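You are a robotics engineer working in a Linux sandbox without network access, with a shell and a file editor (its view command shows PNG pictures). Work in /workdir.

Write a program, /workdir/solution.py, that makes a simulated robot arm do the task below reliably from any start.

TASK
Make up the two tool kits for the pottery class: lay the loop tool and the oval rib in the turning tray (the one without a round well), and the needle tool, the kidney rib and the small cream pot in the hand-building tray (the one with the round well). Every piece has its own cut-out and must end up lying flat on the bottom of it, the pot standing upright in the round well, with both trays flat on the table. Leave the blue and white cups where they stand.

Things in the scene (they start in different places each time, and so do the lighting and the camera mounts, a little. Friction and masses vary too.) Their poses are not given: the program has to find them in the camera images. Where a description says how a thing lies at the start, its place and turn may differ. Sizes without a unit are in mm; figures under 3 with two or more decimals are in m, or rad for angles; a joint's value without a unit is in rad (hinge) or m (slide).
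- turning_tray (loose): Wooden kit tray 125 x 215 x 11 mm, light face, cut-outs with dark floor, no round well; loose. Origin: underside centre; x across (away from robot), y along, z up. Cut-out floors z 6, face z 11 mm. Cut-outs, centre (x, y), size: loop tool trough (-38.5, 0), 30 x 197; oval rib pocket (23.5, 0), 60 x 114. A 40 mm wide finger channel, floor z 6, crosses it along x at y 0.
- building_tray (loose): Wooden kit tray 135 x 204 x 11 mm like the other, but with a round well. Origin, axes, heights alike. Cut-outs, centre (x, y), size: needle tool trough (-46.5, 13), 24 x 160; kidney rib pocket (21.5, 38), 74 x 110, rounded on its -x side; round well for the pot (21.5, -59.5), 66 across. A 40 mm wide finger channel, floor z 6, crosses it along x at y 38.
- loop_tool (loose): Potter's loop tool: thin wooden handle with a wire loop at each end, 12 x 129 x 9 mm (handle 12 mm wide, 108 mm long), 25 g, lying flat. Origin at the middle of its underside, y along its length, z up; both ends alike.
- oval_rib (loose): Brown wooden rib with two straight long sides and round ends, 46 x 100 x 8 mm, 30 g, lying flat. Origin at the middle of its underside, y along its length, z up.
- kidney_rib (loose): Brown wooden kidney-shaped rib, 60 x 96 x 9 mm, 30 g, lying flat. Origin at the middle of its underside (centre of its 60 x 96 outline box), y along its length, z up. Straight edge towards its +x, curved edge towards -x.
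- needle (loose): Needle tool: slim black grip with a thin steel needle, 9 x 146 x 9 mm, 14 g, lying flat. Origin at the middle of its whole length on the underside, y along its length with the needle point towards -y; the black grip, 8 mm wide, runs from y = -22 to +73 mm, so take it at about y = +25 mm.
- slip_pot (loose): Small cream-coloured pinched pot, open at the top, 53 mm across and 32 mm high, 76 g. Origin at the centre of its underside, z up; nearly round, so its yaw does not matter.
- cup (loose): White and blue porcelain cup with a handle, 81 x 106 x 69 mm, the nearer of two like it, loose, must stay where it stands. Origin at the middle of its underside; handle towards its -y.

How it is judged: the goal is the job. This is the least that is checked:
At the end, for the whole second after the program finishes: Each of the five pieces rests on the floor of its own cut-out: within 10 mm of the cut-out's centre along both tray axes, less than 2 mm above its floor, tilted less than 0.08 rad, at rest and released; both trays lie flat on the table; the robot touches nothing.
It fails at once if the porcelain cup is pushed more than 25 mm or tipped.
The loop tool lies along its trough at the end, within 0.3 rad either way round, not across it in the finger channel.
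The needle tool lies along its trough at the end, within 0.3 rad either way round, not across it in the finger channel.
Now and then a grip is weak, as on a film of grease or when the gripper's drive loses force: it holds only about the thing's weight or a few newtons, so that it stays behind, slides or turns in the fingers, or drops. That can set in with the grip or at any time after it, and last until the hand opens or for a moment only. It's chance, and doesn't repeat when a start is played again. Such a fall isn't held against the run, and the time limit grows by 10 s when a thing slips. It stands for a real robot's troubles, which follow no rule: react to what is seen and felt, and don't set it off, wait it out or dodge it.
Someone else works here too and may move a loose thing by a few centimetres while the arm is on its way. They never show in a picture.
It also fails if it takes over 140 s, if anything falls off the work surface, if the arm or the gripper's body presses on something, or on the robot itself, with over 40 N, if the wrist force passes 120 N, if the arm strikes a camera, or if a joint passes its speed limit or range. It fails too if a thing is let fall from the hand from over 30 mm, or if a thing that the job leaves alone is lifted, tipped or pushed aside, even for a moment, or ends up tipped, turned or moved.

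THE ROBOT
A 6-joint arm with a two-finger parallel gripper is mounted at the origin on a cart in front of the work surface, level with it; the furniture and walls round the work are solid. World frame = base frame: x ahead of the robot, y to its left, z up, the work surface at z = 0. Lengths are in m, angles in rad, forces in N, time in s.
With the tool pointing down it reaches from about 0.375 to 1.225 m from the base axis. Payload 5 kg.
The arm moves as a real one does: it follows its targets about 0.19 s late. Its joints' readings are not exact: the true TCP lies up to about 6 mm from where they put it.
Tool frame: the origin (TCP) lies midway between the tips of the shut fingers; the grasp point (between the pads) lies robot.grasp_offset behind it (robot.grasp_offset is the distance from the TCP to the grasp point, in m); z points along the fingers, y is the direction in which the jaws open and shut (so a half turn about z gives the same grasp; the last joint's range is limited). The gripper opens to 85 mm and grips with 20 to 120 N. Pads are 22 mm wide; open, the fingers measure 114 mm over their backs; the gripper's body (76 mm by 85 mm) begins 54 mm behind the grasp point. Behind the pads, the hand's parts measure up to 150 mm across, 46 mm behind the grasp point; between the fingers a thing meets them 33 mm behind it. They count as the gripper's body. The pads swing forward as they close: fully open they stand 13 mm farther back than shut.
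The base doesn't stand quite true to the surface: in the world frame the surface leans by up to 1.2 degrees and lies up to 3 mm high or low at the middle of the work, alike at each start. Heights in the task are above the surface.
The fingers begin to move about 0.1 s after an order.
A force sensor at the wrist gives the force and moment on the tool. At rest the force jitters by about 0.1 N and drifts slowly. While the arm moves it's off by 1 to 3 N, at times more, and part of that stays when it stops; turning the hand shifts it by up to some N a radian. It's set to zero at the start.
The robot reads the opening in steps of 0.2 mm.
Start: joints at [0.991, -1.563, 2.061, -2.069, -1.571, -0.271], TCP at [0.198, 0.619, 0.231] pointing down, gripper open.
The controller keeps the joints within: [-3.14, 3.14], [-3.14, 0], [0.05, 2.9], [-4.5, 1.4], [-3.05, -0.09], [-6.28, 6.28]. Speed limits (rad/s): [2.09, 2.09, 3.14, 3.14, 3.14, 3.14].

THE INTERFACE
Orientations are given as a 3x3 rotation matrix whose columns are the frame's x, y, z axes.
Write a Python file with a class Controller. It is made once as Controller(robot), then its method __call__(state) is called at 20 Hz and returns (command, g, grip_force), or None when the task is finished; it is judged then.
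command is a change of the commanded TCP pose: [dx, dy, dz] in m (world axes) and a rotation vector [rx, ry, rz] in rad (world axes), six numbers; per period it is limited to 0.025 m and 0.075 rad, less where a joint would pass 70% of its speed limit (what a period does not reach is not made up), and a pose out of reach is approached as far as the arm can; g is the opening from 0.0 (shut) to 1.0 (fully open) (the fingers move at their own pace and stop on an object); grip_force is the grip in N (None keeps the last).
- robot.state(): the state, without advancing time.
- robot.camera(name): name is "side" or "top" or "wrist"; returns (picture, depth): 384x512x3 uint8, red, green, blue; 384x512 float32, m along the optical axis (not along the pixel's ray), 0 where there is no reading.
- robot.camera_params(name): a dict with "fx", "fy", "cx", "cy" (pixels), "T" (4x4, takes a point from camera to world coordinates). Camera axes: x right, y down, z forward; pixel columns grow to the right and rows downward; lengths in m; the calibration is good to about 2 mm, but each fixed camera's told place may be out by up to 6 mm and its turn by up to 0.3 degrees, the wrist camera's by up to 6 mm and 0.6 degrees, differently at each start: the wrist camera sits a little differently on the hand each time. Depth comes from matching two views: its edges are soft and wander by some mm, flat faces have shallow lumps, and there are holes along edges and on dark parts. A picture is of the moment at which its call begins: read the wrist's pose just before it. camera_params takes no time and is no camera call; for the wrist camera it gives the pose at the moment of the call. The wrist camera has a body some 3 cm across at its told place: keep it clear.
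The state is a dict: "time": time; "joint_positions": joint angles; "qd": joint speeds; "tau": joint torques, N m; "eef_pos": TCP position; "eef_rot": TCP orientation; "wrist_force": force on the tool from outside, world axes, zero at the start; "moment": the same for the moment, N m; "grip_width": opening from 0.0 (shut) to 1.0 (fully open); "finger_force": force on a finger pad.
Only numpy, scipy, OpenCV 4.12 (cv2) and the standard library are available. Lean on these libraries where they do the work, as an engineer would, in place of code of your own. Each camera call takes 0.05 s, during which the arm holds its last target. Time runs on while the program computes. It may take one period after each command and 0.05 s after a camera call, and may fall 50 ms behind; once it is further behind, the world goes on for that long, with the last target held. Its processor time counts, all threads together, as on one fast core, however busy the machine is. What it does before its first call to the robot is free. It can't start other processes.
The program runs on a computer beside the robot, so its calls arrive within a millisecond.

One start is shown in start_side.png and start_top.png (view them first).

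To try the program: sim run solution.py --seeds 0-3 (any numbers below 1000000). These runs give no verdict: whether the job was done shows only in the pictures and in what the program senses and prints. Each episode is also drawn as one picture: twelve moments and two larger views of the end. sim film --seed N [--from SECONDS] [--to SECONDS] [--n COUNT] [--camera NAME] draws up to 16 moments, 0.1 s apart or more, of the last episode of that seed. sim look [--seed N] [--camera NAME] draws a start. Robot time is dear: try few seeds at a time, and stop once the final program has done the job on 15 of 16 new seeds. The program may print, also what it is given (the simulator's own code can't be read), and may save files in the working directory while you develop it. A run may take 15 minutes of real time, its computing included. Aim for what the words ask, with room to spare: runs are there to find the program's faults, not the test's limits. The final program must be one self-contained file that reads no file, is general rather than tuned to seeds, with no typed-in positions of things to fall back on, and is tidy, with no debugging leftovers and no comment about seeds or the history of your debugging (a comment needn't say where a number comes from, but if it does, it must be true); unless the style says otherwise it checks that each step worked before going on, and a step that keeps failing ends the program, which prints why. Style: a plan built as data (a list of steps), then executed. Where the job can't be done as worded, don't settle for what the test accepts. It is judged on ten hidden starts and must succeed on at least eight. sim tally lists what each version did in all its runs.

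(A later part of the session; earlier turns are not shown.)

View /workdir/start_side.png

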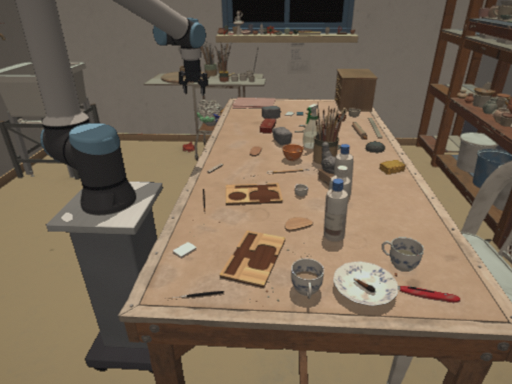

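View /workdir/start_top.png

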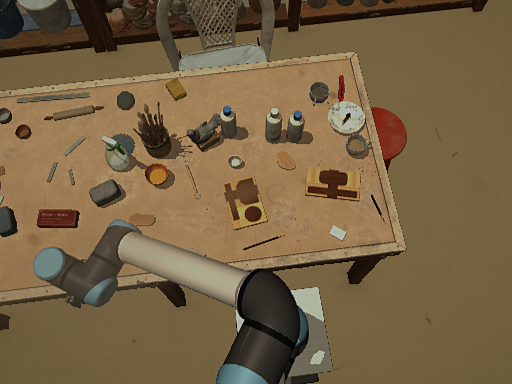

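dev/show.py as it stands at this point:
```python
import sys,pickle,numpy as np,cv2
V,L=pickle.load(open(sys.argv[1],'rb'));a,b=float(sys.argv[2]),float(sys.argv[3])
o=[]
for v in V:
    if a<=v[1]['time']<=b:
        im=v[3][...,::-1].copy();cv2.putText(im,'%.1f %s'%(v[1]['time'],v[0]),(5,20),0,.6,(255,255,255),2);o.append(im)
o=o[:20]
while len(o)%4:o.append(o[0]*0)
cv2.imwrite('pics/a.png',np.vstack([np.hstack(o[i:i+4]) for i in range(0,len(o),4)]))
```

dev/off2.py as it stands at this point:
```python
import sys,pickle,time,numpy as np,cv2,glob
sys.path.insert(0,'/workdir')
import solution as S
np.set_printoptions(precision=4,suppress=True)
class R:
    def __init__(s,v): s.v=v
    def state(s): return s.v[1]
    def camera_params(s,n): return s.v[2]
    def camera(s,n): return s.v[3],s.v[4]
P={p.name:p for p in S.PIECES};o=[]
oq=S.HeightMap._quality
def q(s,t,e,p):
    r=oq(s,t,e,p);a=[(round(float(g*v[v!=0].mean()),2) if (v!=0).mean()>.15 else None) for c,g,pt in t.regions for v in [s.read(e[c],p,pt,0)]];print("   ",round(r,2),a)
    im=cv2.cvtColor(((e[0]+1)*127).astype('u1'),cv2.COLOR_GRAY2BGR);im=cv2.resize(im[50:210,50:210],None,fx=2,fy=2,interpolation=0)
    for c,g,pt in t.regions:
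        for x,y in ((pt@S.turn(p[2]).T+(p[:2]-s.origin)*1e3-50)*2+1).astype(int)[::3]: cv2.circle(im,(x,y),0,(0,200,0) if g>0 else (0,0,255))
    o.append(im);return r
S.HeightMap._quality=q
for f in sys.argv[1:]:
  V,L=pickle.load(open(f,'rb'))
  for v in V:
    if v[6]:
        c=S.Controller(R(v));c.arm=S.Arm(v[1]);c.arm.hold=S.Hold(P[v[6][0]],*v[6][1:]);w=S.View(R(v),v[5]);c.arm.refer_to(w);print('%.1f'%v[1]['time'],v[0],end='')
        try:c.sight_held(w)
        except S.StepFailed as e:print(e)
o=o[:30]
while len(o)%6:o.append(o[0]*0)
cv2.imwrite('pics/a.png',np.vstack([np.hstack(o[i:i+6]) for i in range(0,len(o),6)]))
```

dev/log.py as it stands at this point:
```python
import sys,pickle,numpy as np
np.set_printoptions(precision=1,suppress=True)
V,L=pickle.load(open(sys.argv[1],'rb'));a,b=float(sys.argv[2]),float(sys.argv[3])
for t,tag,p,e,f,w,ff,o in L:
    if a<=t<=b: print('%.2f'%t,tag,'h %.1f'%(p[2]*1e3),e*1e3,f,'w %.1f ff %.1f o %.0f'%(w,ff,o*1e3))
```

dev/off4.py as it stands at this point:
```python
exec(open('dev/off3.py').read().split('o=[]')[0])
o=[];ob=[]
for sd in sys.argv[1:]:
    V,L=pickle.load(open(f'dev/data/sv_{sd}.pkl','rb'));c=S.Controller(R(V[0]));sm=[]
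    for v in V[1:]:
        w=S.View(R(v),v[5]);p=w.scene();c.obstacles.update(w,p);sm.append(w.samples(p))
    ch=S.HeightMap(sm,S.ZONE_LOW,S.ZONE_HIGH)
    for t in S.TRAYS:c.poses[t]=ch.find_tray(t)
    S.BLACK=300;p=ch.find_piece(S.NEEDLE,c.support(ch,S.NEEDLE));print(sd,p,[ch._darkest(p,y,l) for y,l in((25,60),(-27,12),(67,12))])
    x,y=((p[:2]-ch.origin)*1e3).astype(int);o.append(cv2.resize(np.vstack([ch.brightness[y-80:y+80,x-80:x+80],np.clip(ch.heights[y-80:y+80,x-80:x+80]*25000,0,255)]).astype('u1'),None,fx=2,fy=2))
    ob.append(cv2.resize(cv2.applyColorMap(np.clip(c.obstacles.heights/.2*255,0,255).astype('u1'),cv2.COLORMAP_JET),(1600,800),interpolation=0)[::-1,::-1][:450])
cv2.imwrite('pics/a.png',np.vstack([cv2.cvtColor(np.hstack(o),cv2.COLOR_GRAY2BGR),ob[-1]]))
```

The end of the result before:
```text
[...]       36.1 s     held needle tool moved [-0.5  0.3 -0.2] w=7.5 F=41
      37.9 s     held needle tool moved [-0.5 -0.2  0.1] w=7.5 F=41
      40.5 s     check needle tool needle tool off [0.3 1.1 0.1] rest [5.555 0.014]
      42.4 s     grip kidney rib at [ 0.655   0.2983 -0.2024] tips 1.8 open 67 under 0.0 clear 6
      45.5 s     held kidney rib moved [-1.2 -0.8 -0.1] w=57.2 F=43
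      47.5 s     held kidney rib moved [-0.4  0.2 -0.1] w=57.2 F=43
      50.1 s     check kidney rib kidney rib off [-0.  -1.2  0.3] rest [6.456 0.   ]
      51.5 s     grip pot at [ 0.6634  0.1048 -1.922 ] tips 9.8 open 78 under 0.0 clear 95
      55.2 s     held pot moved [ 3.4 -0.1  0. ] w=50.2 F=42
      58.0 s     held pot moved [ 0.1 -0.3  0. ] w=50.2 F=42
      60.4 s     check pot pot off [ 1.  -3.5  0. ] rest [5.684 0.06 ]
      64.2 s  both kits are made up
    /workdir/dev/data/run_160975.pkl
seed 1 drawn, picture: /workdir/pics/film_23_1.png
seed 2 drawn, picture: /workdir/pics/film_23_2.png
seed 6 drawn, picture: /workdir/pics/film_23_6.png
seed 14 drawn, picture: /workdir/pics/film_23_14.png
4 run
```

```bash
cd /workdir; python3 dev/show.py dev/data/run_161058.pkl 36 58; cp pics/a.png pics/b.png;  python3 dev/off2.py dev/data/run_161058.pkl dev/data/run_160770.pkl; python3 - <<'E'
import pickle
V,L=pickle.load(open('dev/data/run_161058.pkl','rb'))
for v in V[12:20]: print(v[0],v[1]['joint_positions'].round(2),v[1]['eef_pos'].round(3),v[1]['eef_rot'][:,2].round(3))
E
```

View /workdir/pics/b.png

View /workdir/pics/a.png

```text
18.0 pick loop tool    0.63 [None, 1.0, 0.82, 1.0, None, 1.0, 1.0, 1.0, 1.0, 1.0, 1.0]
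19.5 place loop tool    0.63 [None, 1.0, 0.91, 1.0, None, 1.0, 1.0, 1.0, 1.0, 1.0, 1.0]
26.9 pick oval rib    0.84 [1.0, 1.0, 1.0, 1.0, 0.98, 1.0, 1.0, 1.0, 1.0, 1.0, 1.0]
29.1 place oval rib    0.83 [0.97, 1.0, 1.0, 1.0, 0.98, 1.0, 1.0, 1.0, 1.0, 1.0, 1.0]
36.7 pick needle tool    0.49 [1.0, None, 0.75, 1.0, 1.0, 1.0, None, None, 0.65, None, 1.0]
40.0 place needle tool    0.54 [1.0, None, 0.23, 1.0, 1.0, 0.99, 1.0, None, 0.95, None, 1.0]
40.8 place needle tool    0.0 [1.0, 1.0, -0.33, 1.0, 1.0, 0.84, 1.0, 1.0, 0.98, None, 1.0]
the piece has turned or slid in the fingers
49.8 pick needle tool    0.0 [1.0, 1.0, 0.86, 1.0, 1.0, 0.99, 1.0, 1.0, -0.12, None, 1.0]
the piece has turned or slid in the fingers
57.0 pick needle tool    0.0 [0.97, 1.0, 0.85, 1.0, 1.0, 1.0, 1.0, 1.0, 0.03, None, 1.0]
the piece has turned or slid in the fingers
64.2 pick needle tool    0.0 [0.99, 1.0, 0.82, 1.0, 1.0, 1.0, 1.0, 1.0, -0.09, None, 1.0]
the piece has turned or slid in the fingers
71.4 pick needle tool    0.0 [0.99, 1.0, 0.82, 1.0, 1.0, 0.98, 1.0, 1.0, -0.17, None, 1.0]
the piece has turned or slid in the fingers
19.8 pick loop tool    0.64 [1.0, None, 0.76, 1.0, 0.99, 1.0, 1.0, 1.0, 0.92, 1.0, 1.0]
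21.0 place loop tool    0.61 [1.0, None, 1.0, 1.0, 1.0, 1.0, 1.0, 1.0, 0.77, 1.0, None]
28.6 pick oval rib    0.84 [1.0, 1.0, 1.0, 1.0, 1.0, 1.0, 1.0, 1.0, 1.0, 1.0, 1.0]
32.2 place oval rib    0.83 [1.0, 0.99, 1.0, 1.0, 1.0, 1.0, 1.0, 1.0, 1.0, 0.99, 1.0]
39.3 pick needle tool    0.7 [1.0, 1.0, 0.62, 1.0, 1.0, 0.99, 1.0, 1.0, 0.86, 1.0, None]
41.9 place needle tool    0.71 [1.0, 1.0, 0.51, 1.0, 1.0, 1.0, 1.0, 1.0, 0.97, 1.0, None]
pick oval rib [ 0.14 -1.26  2.13 -2.44 -1.57 -2.68] [0.642 0.264 0.034] [-0.007 -0.003 -1.   ]
place oval rib [-0.57 -1.4   2.33 -2.5  -1.58 -2.36] [ 0.569 -0.161  0.036] [-0.008 -0.003 -1.   ]
check oval rib [-0.57 -1.5   2.28 -2.35 -1.59 -2.36] [ 0.568 -0.162  0.1  ] [-0.012 -0.01  -1.   ]
pick needle tool [-0.72 -1.25  2.01 -2.33 -1.59 -3.55] [ 0.655 -0.353  0.076] [-0.013 -0.01  -1.   ]
pick needle tool [-0.74 -1.23  2.08 -2.43 -1.59 -3.57] [ 0.633 -0.344  0.037] [-0.011 -0.011 -1.   ]
place needle tool [-0.09 -1.67  2.61 -2.5  -1.58  0.49] [0.409 0.133 0.04 ] [-0.011 -0.011 -1.   ]
place needle tool [-0.08 -1.69  2.62 -2.49 -1.57  0.5 ] [0.401 0.143 0.042] [-0.01  0.   -1.  ]
pick needle tool [-0.06 -1.8   2.6  -2.36 -1.57  0.51] [0.388 0.151 0.078] [-0.009  0.    -1.   ]
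```

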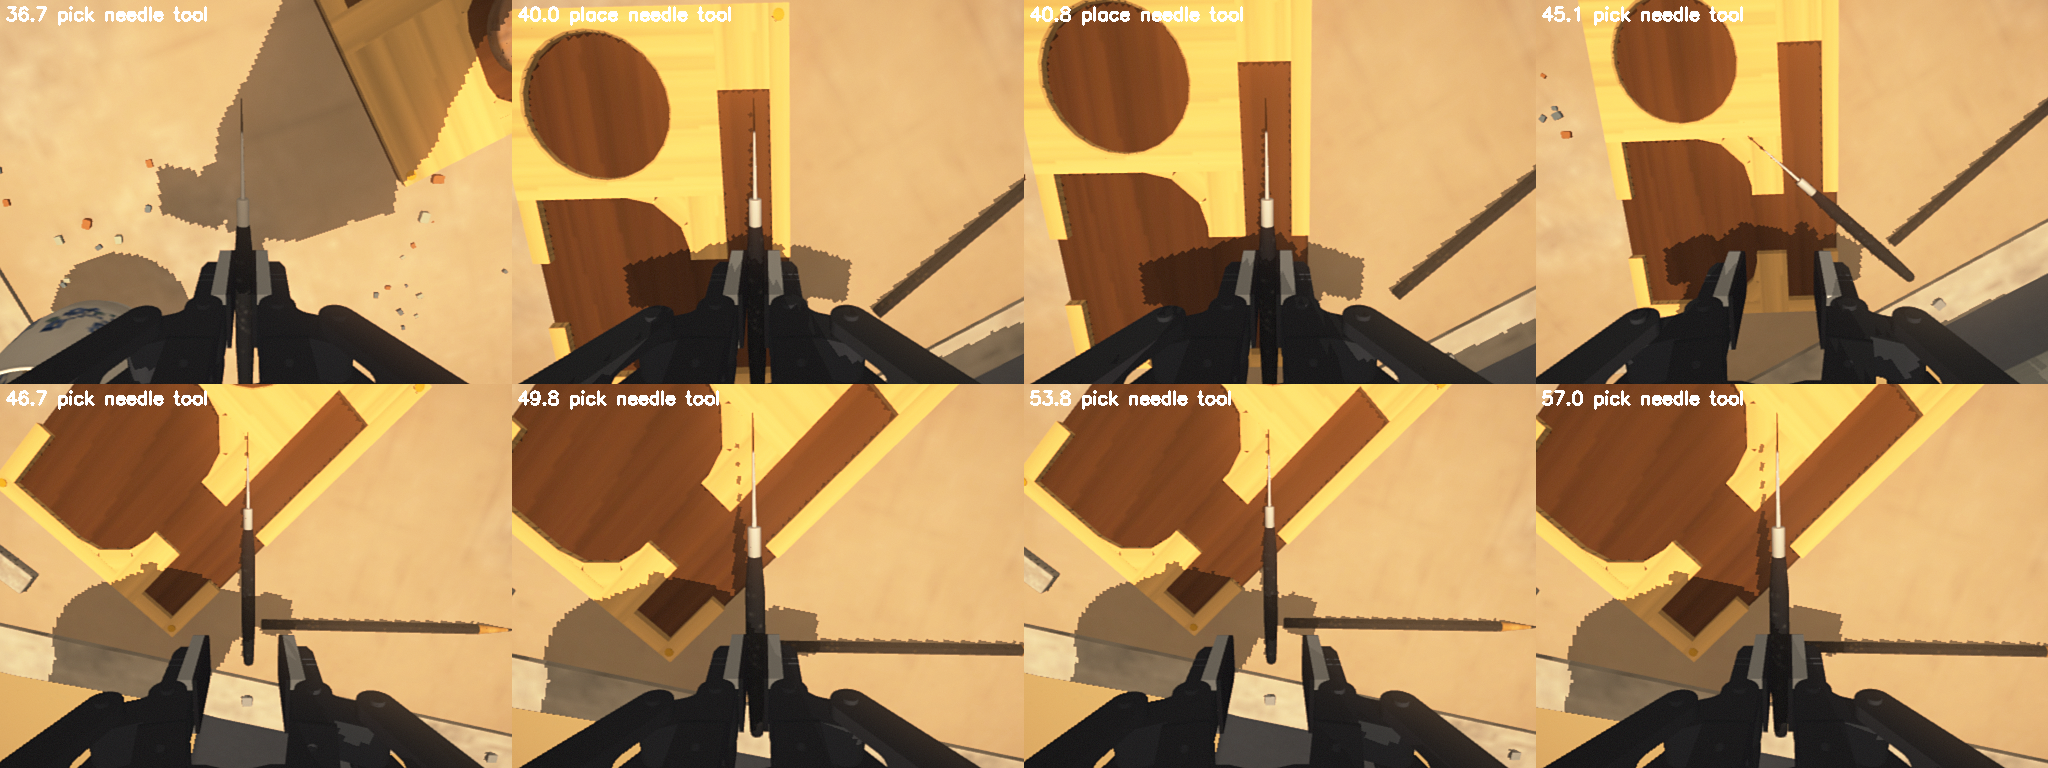

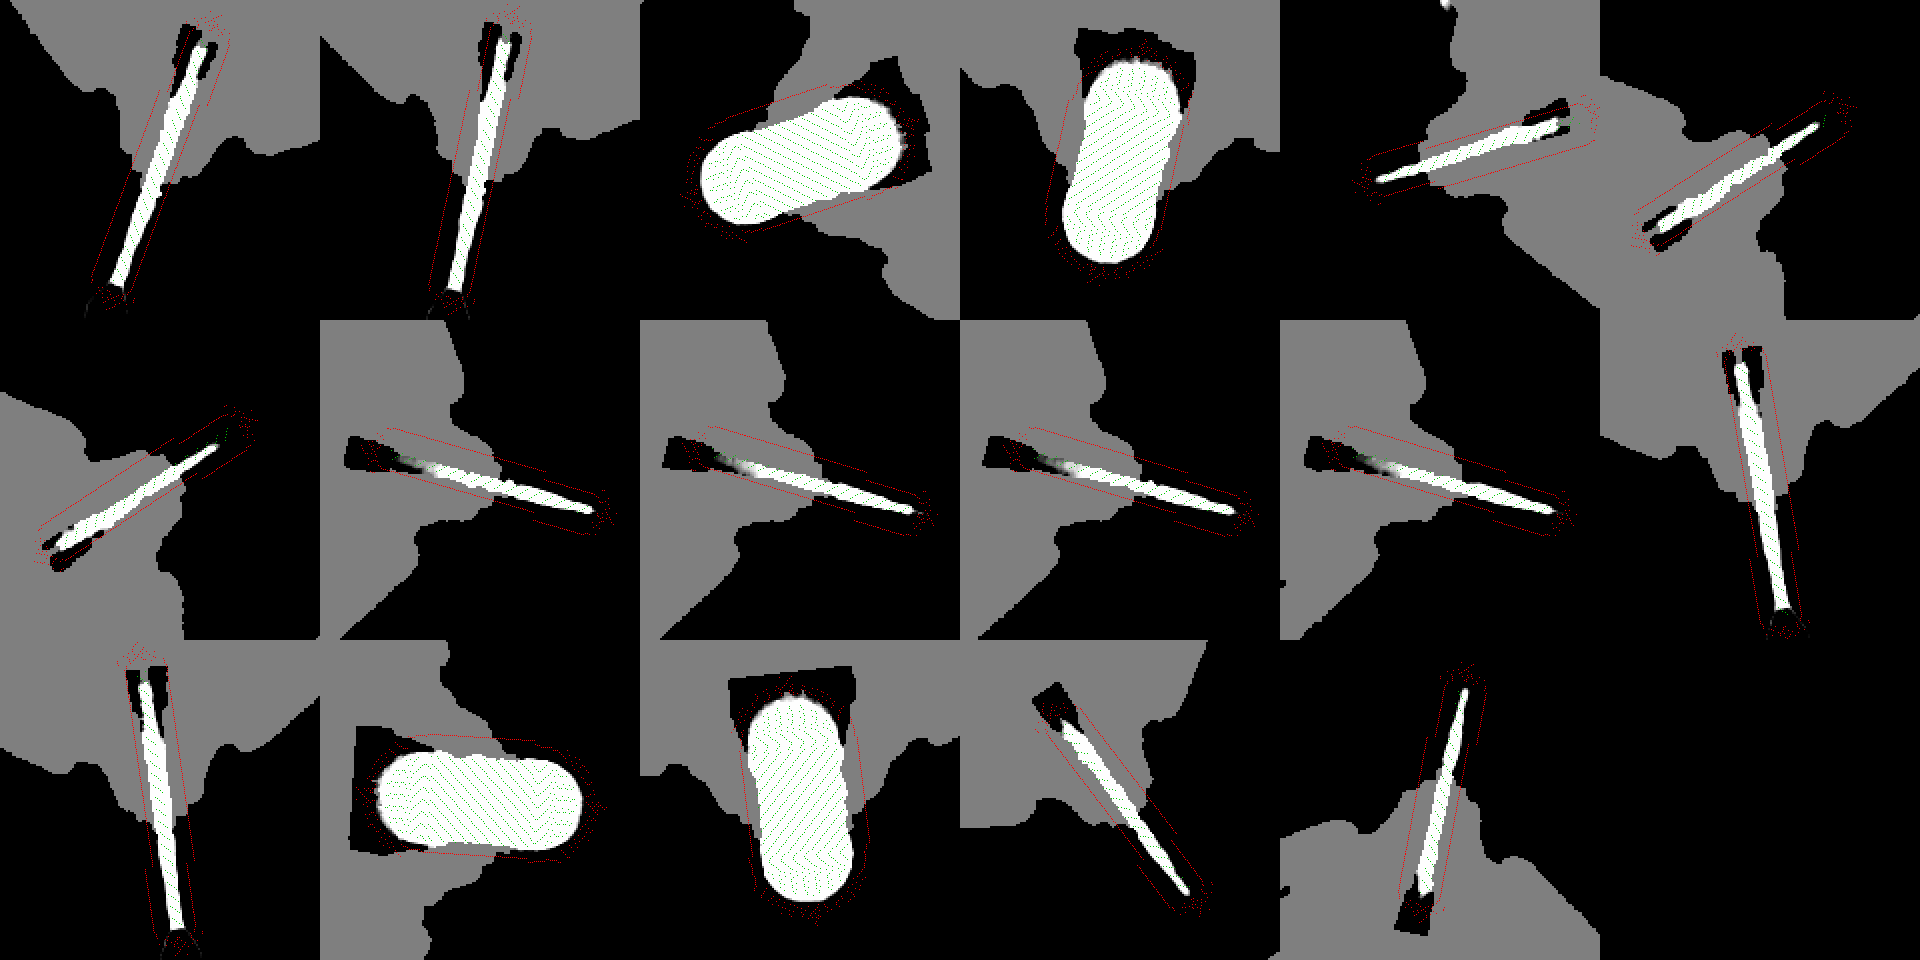

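```bash
cd /workdir; sim film --seed 1 --from 43.2 --to 44.8 --n 8 --camera wrist; python3 dev/log.py dev/data/run_161058.pkl 43.2 44.3; cat > dev/off6.py <<'E'
exec(open('dev/off3.py').read().split('o=[]')[0])
N={t.name:t for t in S.TRAYS+S.PIECES}
V,L=pickle.load(open(sys.argv[1],'rb'));c=S.Controller(R(V[0]))
for v in V[1:]:
    w=S.View(R(v),v[5]);c.obstacles.update(w,w.scene(v[6] is not None))
    if v[0].startswith('nudge'):break
c.poses={N[k]:x for k,x in v[7].items()};c.arm=S.Arm(v[1]);ch=S.HeightMap([w.samples(w.scene())],w.hand[:2]-.2,w.hand[:2]+.2)
P=N[v[0][6:]];print(c.sight(P,ch,.06),c.poses[P],c.underside(P,ch))
oc=c.obstacles.clearance
def cl(p,*a,**k):
    r=oc(p,*a,**k)
    if len(p)==2:print(p[0],r)
    return r
c.obstacles.clearance=cl
su=c.surroundings(P,ch)
cv2.imwrite('pics/a.png',np.hstack([cv2.resize(cv2.applyColorMap(np.clip(x/.02*255,0,255).astype('u1'),cv2.COLORMAP_JET),None,fx=2,fy=2) for x in (su,ch.heights)]+[cv2.resize(v[3][...,::-1],(800,800))]))
print(c.choose_push(P,0,ch))
E
python3 dev/off6.py dev/data/run_160770.pkl
```

View /workdir/pics/a.png

```text
picture: /workdir/pics/part_0_1.png
43.21 place needle tool h 6.2 [400.5 142.9  13. ] [-0.7  0.5  0.3] w 7.5 ff 40.8 o 0
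43.26 place needle tool h 5.5 [400.5 142.9  12.3] [-0.8  0.2  0.1] w 7.5 ff 40.8 o 0
43.31 place needle tool h 4.8 [400.5 142.9  11.6] [-0.9  0.4  0.2] w 7.5 ff 40.8 o 0
43.36 place needle tool h 8.5 [400.6 142.9  11. ] [-8.   2.5 27.7] w 7.5 ff 44.0 o 0
43.41 place needle tool h 8.5 [401.4 142.9  10.8] [-10.1   3.7  43.3] w 7.5 ff 45.8 o 0
43.46 place needle tool h 8.5 [401.9 142.9  10.9] [-6.   3.7 29.7] w 7.5 ff 44.2 o 0
43.51 place needle tool h 8.5 [401.7 142.9  11.2] [0.1 0.5 4.9] w 7.5 ff 41.3 o 0
43.56 place needle tool h 8.5 [401.1 142.9  11.3] [-1.6  0.6  0. ] w 7.5 ff 40.8 o 0
43.61 place needle tool h 8.5 [400.7 142.9  11.4] [-1.2  0.6 -0.1] w 7.5 ff 40.7 o 17
43.66 place needle tool h 8.5 [400.6 142.9  11.6] [-1.1  0.5 -0.1] w 7.5 ff 40.7 o 17
43.71 place needle tool h 8.5 [400.6 142.9  11.8] [-1.1  0.4 -0.1] w 7.5 ff 40.7 o 17
43.76 place needle tool h 8.5 [400.6 142.9  11.8] [-0.6  1.2 -3.7] w 12.9 ff 27.5 o 17
43.81 place needle tool h 8.5 [400.5 142.9  11.8] [-0.1  0.4 -3.8] w 15.0 ff 38.5 o 17
43.86 place needle tool h 8.5 [400.5 142.9  11.9] [-0.1  0.5 -3.9] w 15.2 ff 38.4 o 17
43.91 place needle tool h 9.6 [400.5 142.9  11.9] [-0.2  0.4 -4. ] w 15.2 ff 38.4 o 17
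43.96 place needle tool h 11.7 [400.5 142.9  11.9] [-0.2  0.6 -4.1] w 15.2 ff 38.4 o 17
44.01 place needle tool h 14.9 [400.4 142.9  12. ] [-0.4  0.7 -5.1] w 15.2 ff 38.4 o 17
44.06 place needle tool h 19.1 [400.3 142.9  12.4] [-0.6  0.7 -5.6] w 15.2 ff 38.4 o 17
44.11 place needle tool h 24.4 [400.2 142.9  13.5] [-0.8  0.6 -6.1] w 15.4 ff 38.4 o 17
44.16 place needle tool h 30.7 [400.1 142.9  15.3] [-0.8  0.4 -7.1] w 15.4 ff 38.3 o 17
44.21 place needle tool h 38.1 [400.  142.9  17.9] [-1.5  0.6 -7.6] w 15.4 ff 38.2 o 17
44.26 place needle tool h 45.5 [400.  142.9  21.6] [-1.7  0.7 -7.9] w 15.7 ff 38.1 o 17
True [ 0.705 -0.137  3.364] 0.0
[ 0.749 -0.127  3.364] -0.0029855475980269178
[ 0.746 -0.116  3.626] -0.0038652440497746535
[ 0.739 -0.105  3.888] -0.008340000527517138
[ 0.731 -0.095  4.15 ] -0.0062385327233689565
[ 0.72  -0.086  4.411] -0.005816219150818265
[ 0.707 -0.08   4.673] -0.00961219003505246
[ 0.691 -0.076  4.935] -0.02012668017025126
[ 0.674 -0.078  5.197] -0.028791623434934202
[ 0.66  -0.089  5.459] -0.03718846003015777
[ 0.652 -0.104  5.72 ] -0.04711245022453568
[ 0.66  -0.147  6.506] -0.043910749500609664
[ 0.661 -0.16   6.768] -0.037764937326585354
[ 0.664 -0.174  7.029] -0.029994797653743528
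[ 0.672 -0.19   7.291] -0.017605091461061484
[ 0.685 -0.2    7.553] -0.006660373504772353
[ 0.702 -0.204  7.815] -0.006037458241772285
[ 0.718 -0.199  8.077] -0.014960546479212748
[ 0.731 -0.188  8.338] -0.013251740900840477
[ 0.741 -0.176  8.6  ] -0.009077044160792767
[ 0.751 -0.139  9.386] -0.005083042775500847
Traceback (most recent call last):
  File "/workdir/dev/off6.py", line 17, in <module>
    print(c.choose_push(P,0,ch))
          ~~~~~~~~~~~~~^^^^^^^^
  File "/workdir/solution.py", line 1106, in choose_push
    raise StepFailed("there is no way to push the piece clear")
solution.StepFailed: there is no way to push the piece clear
```

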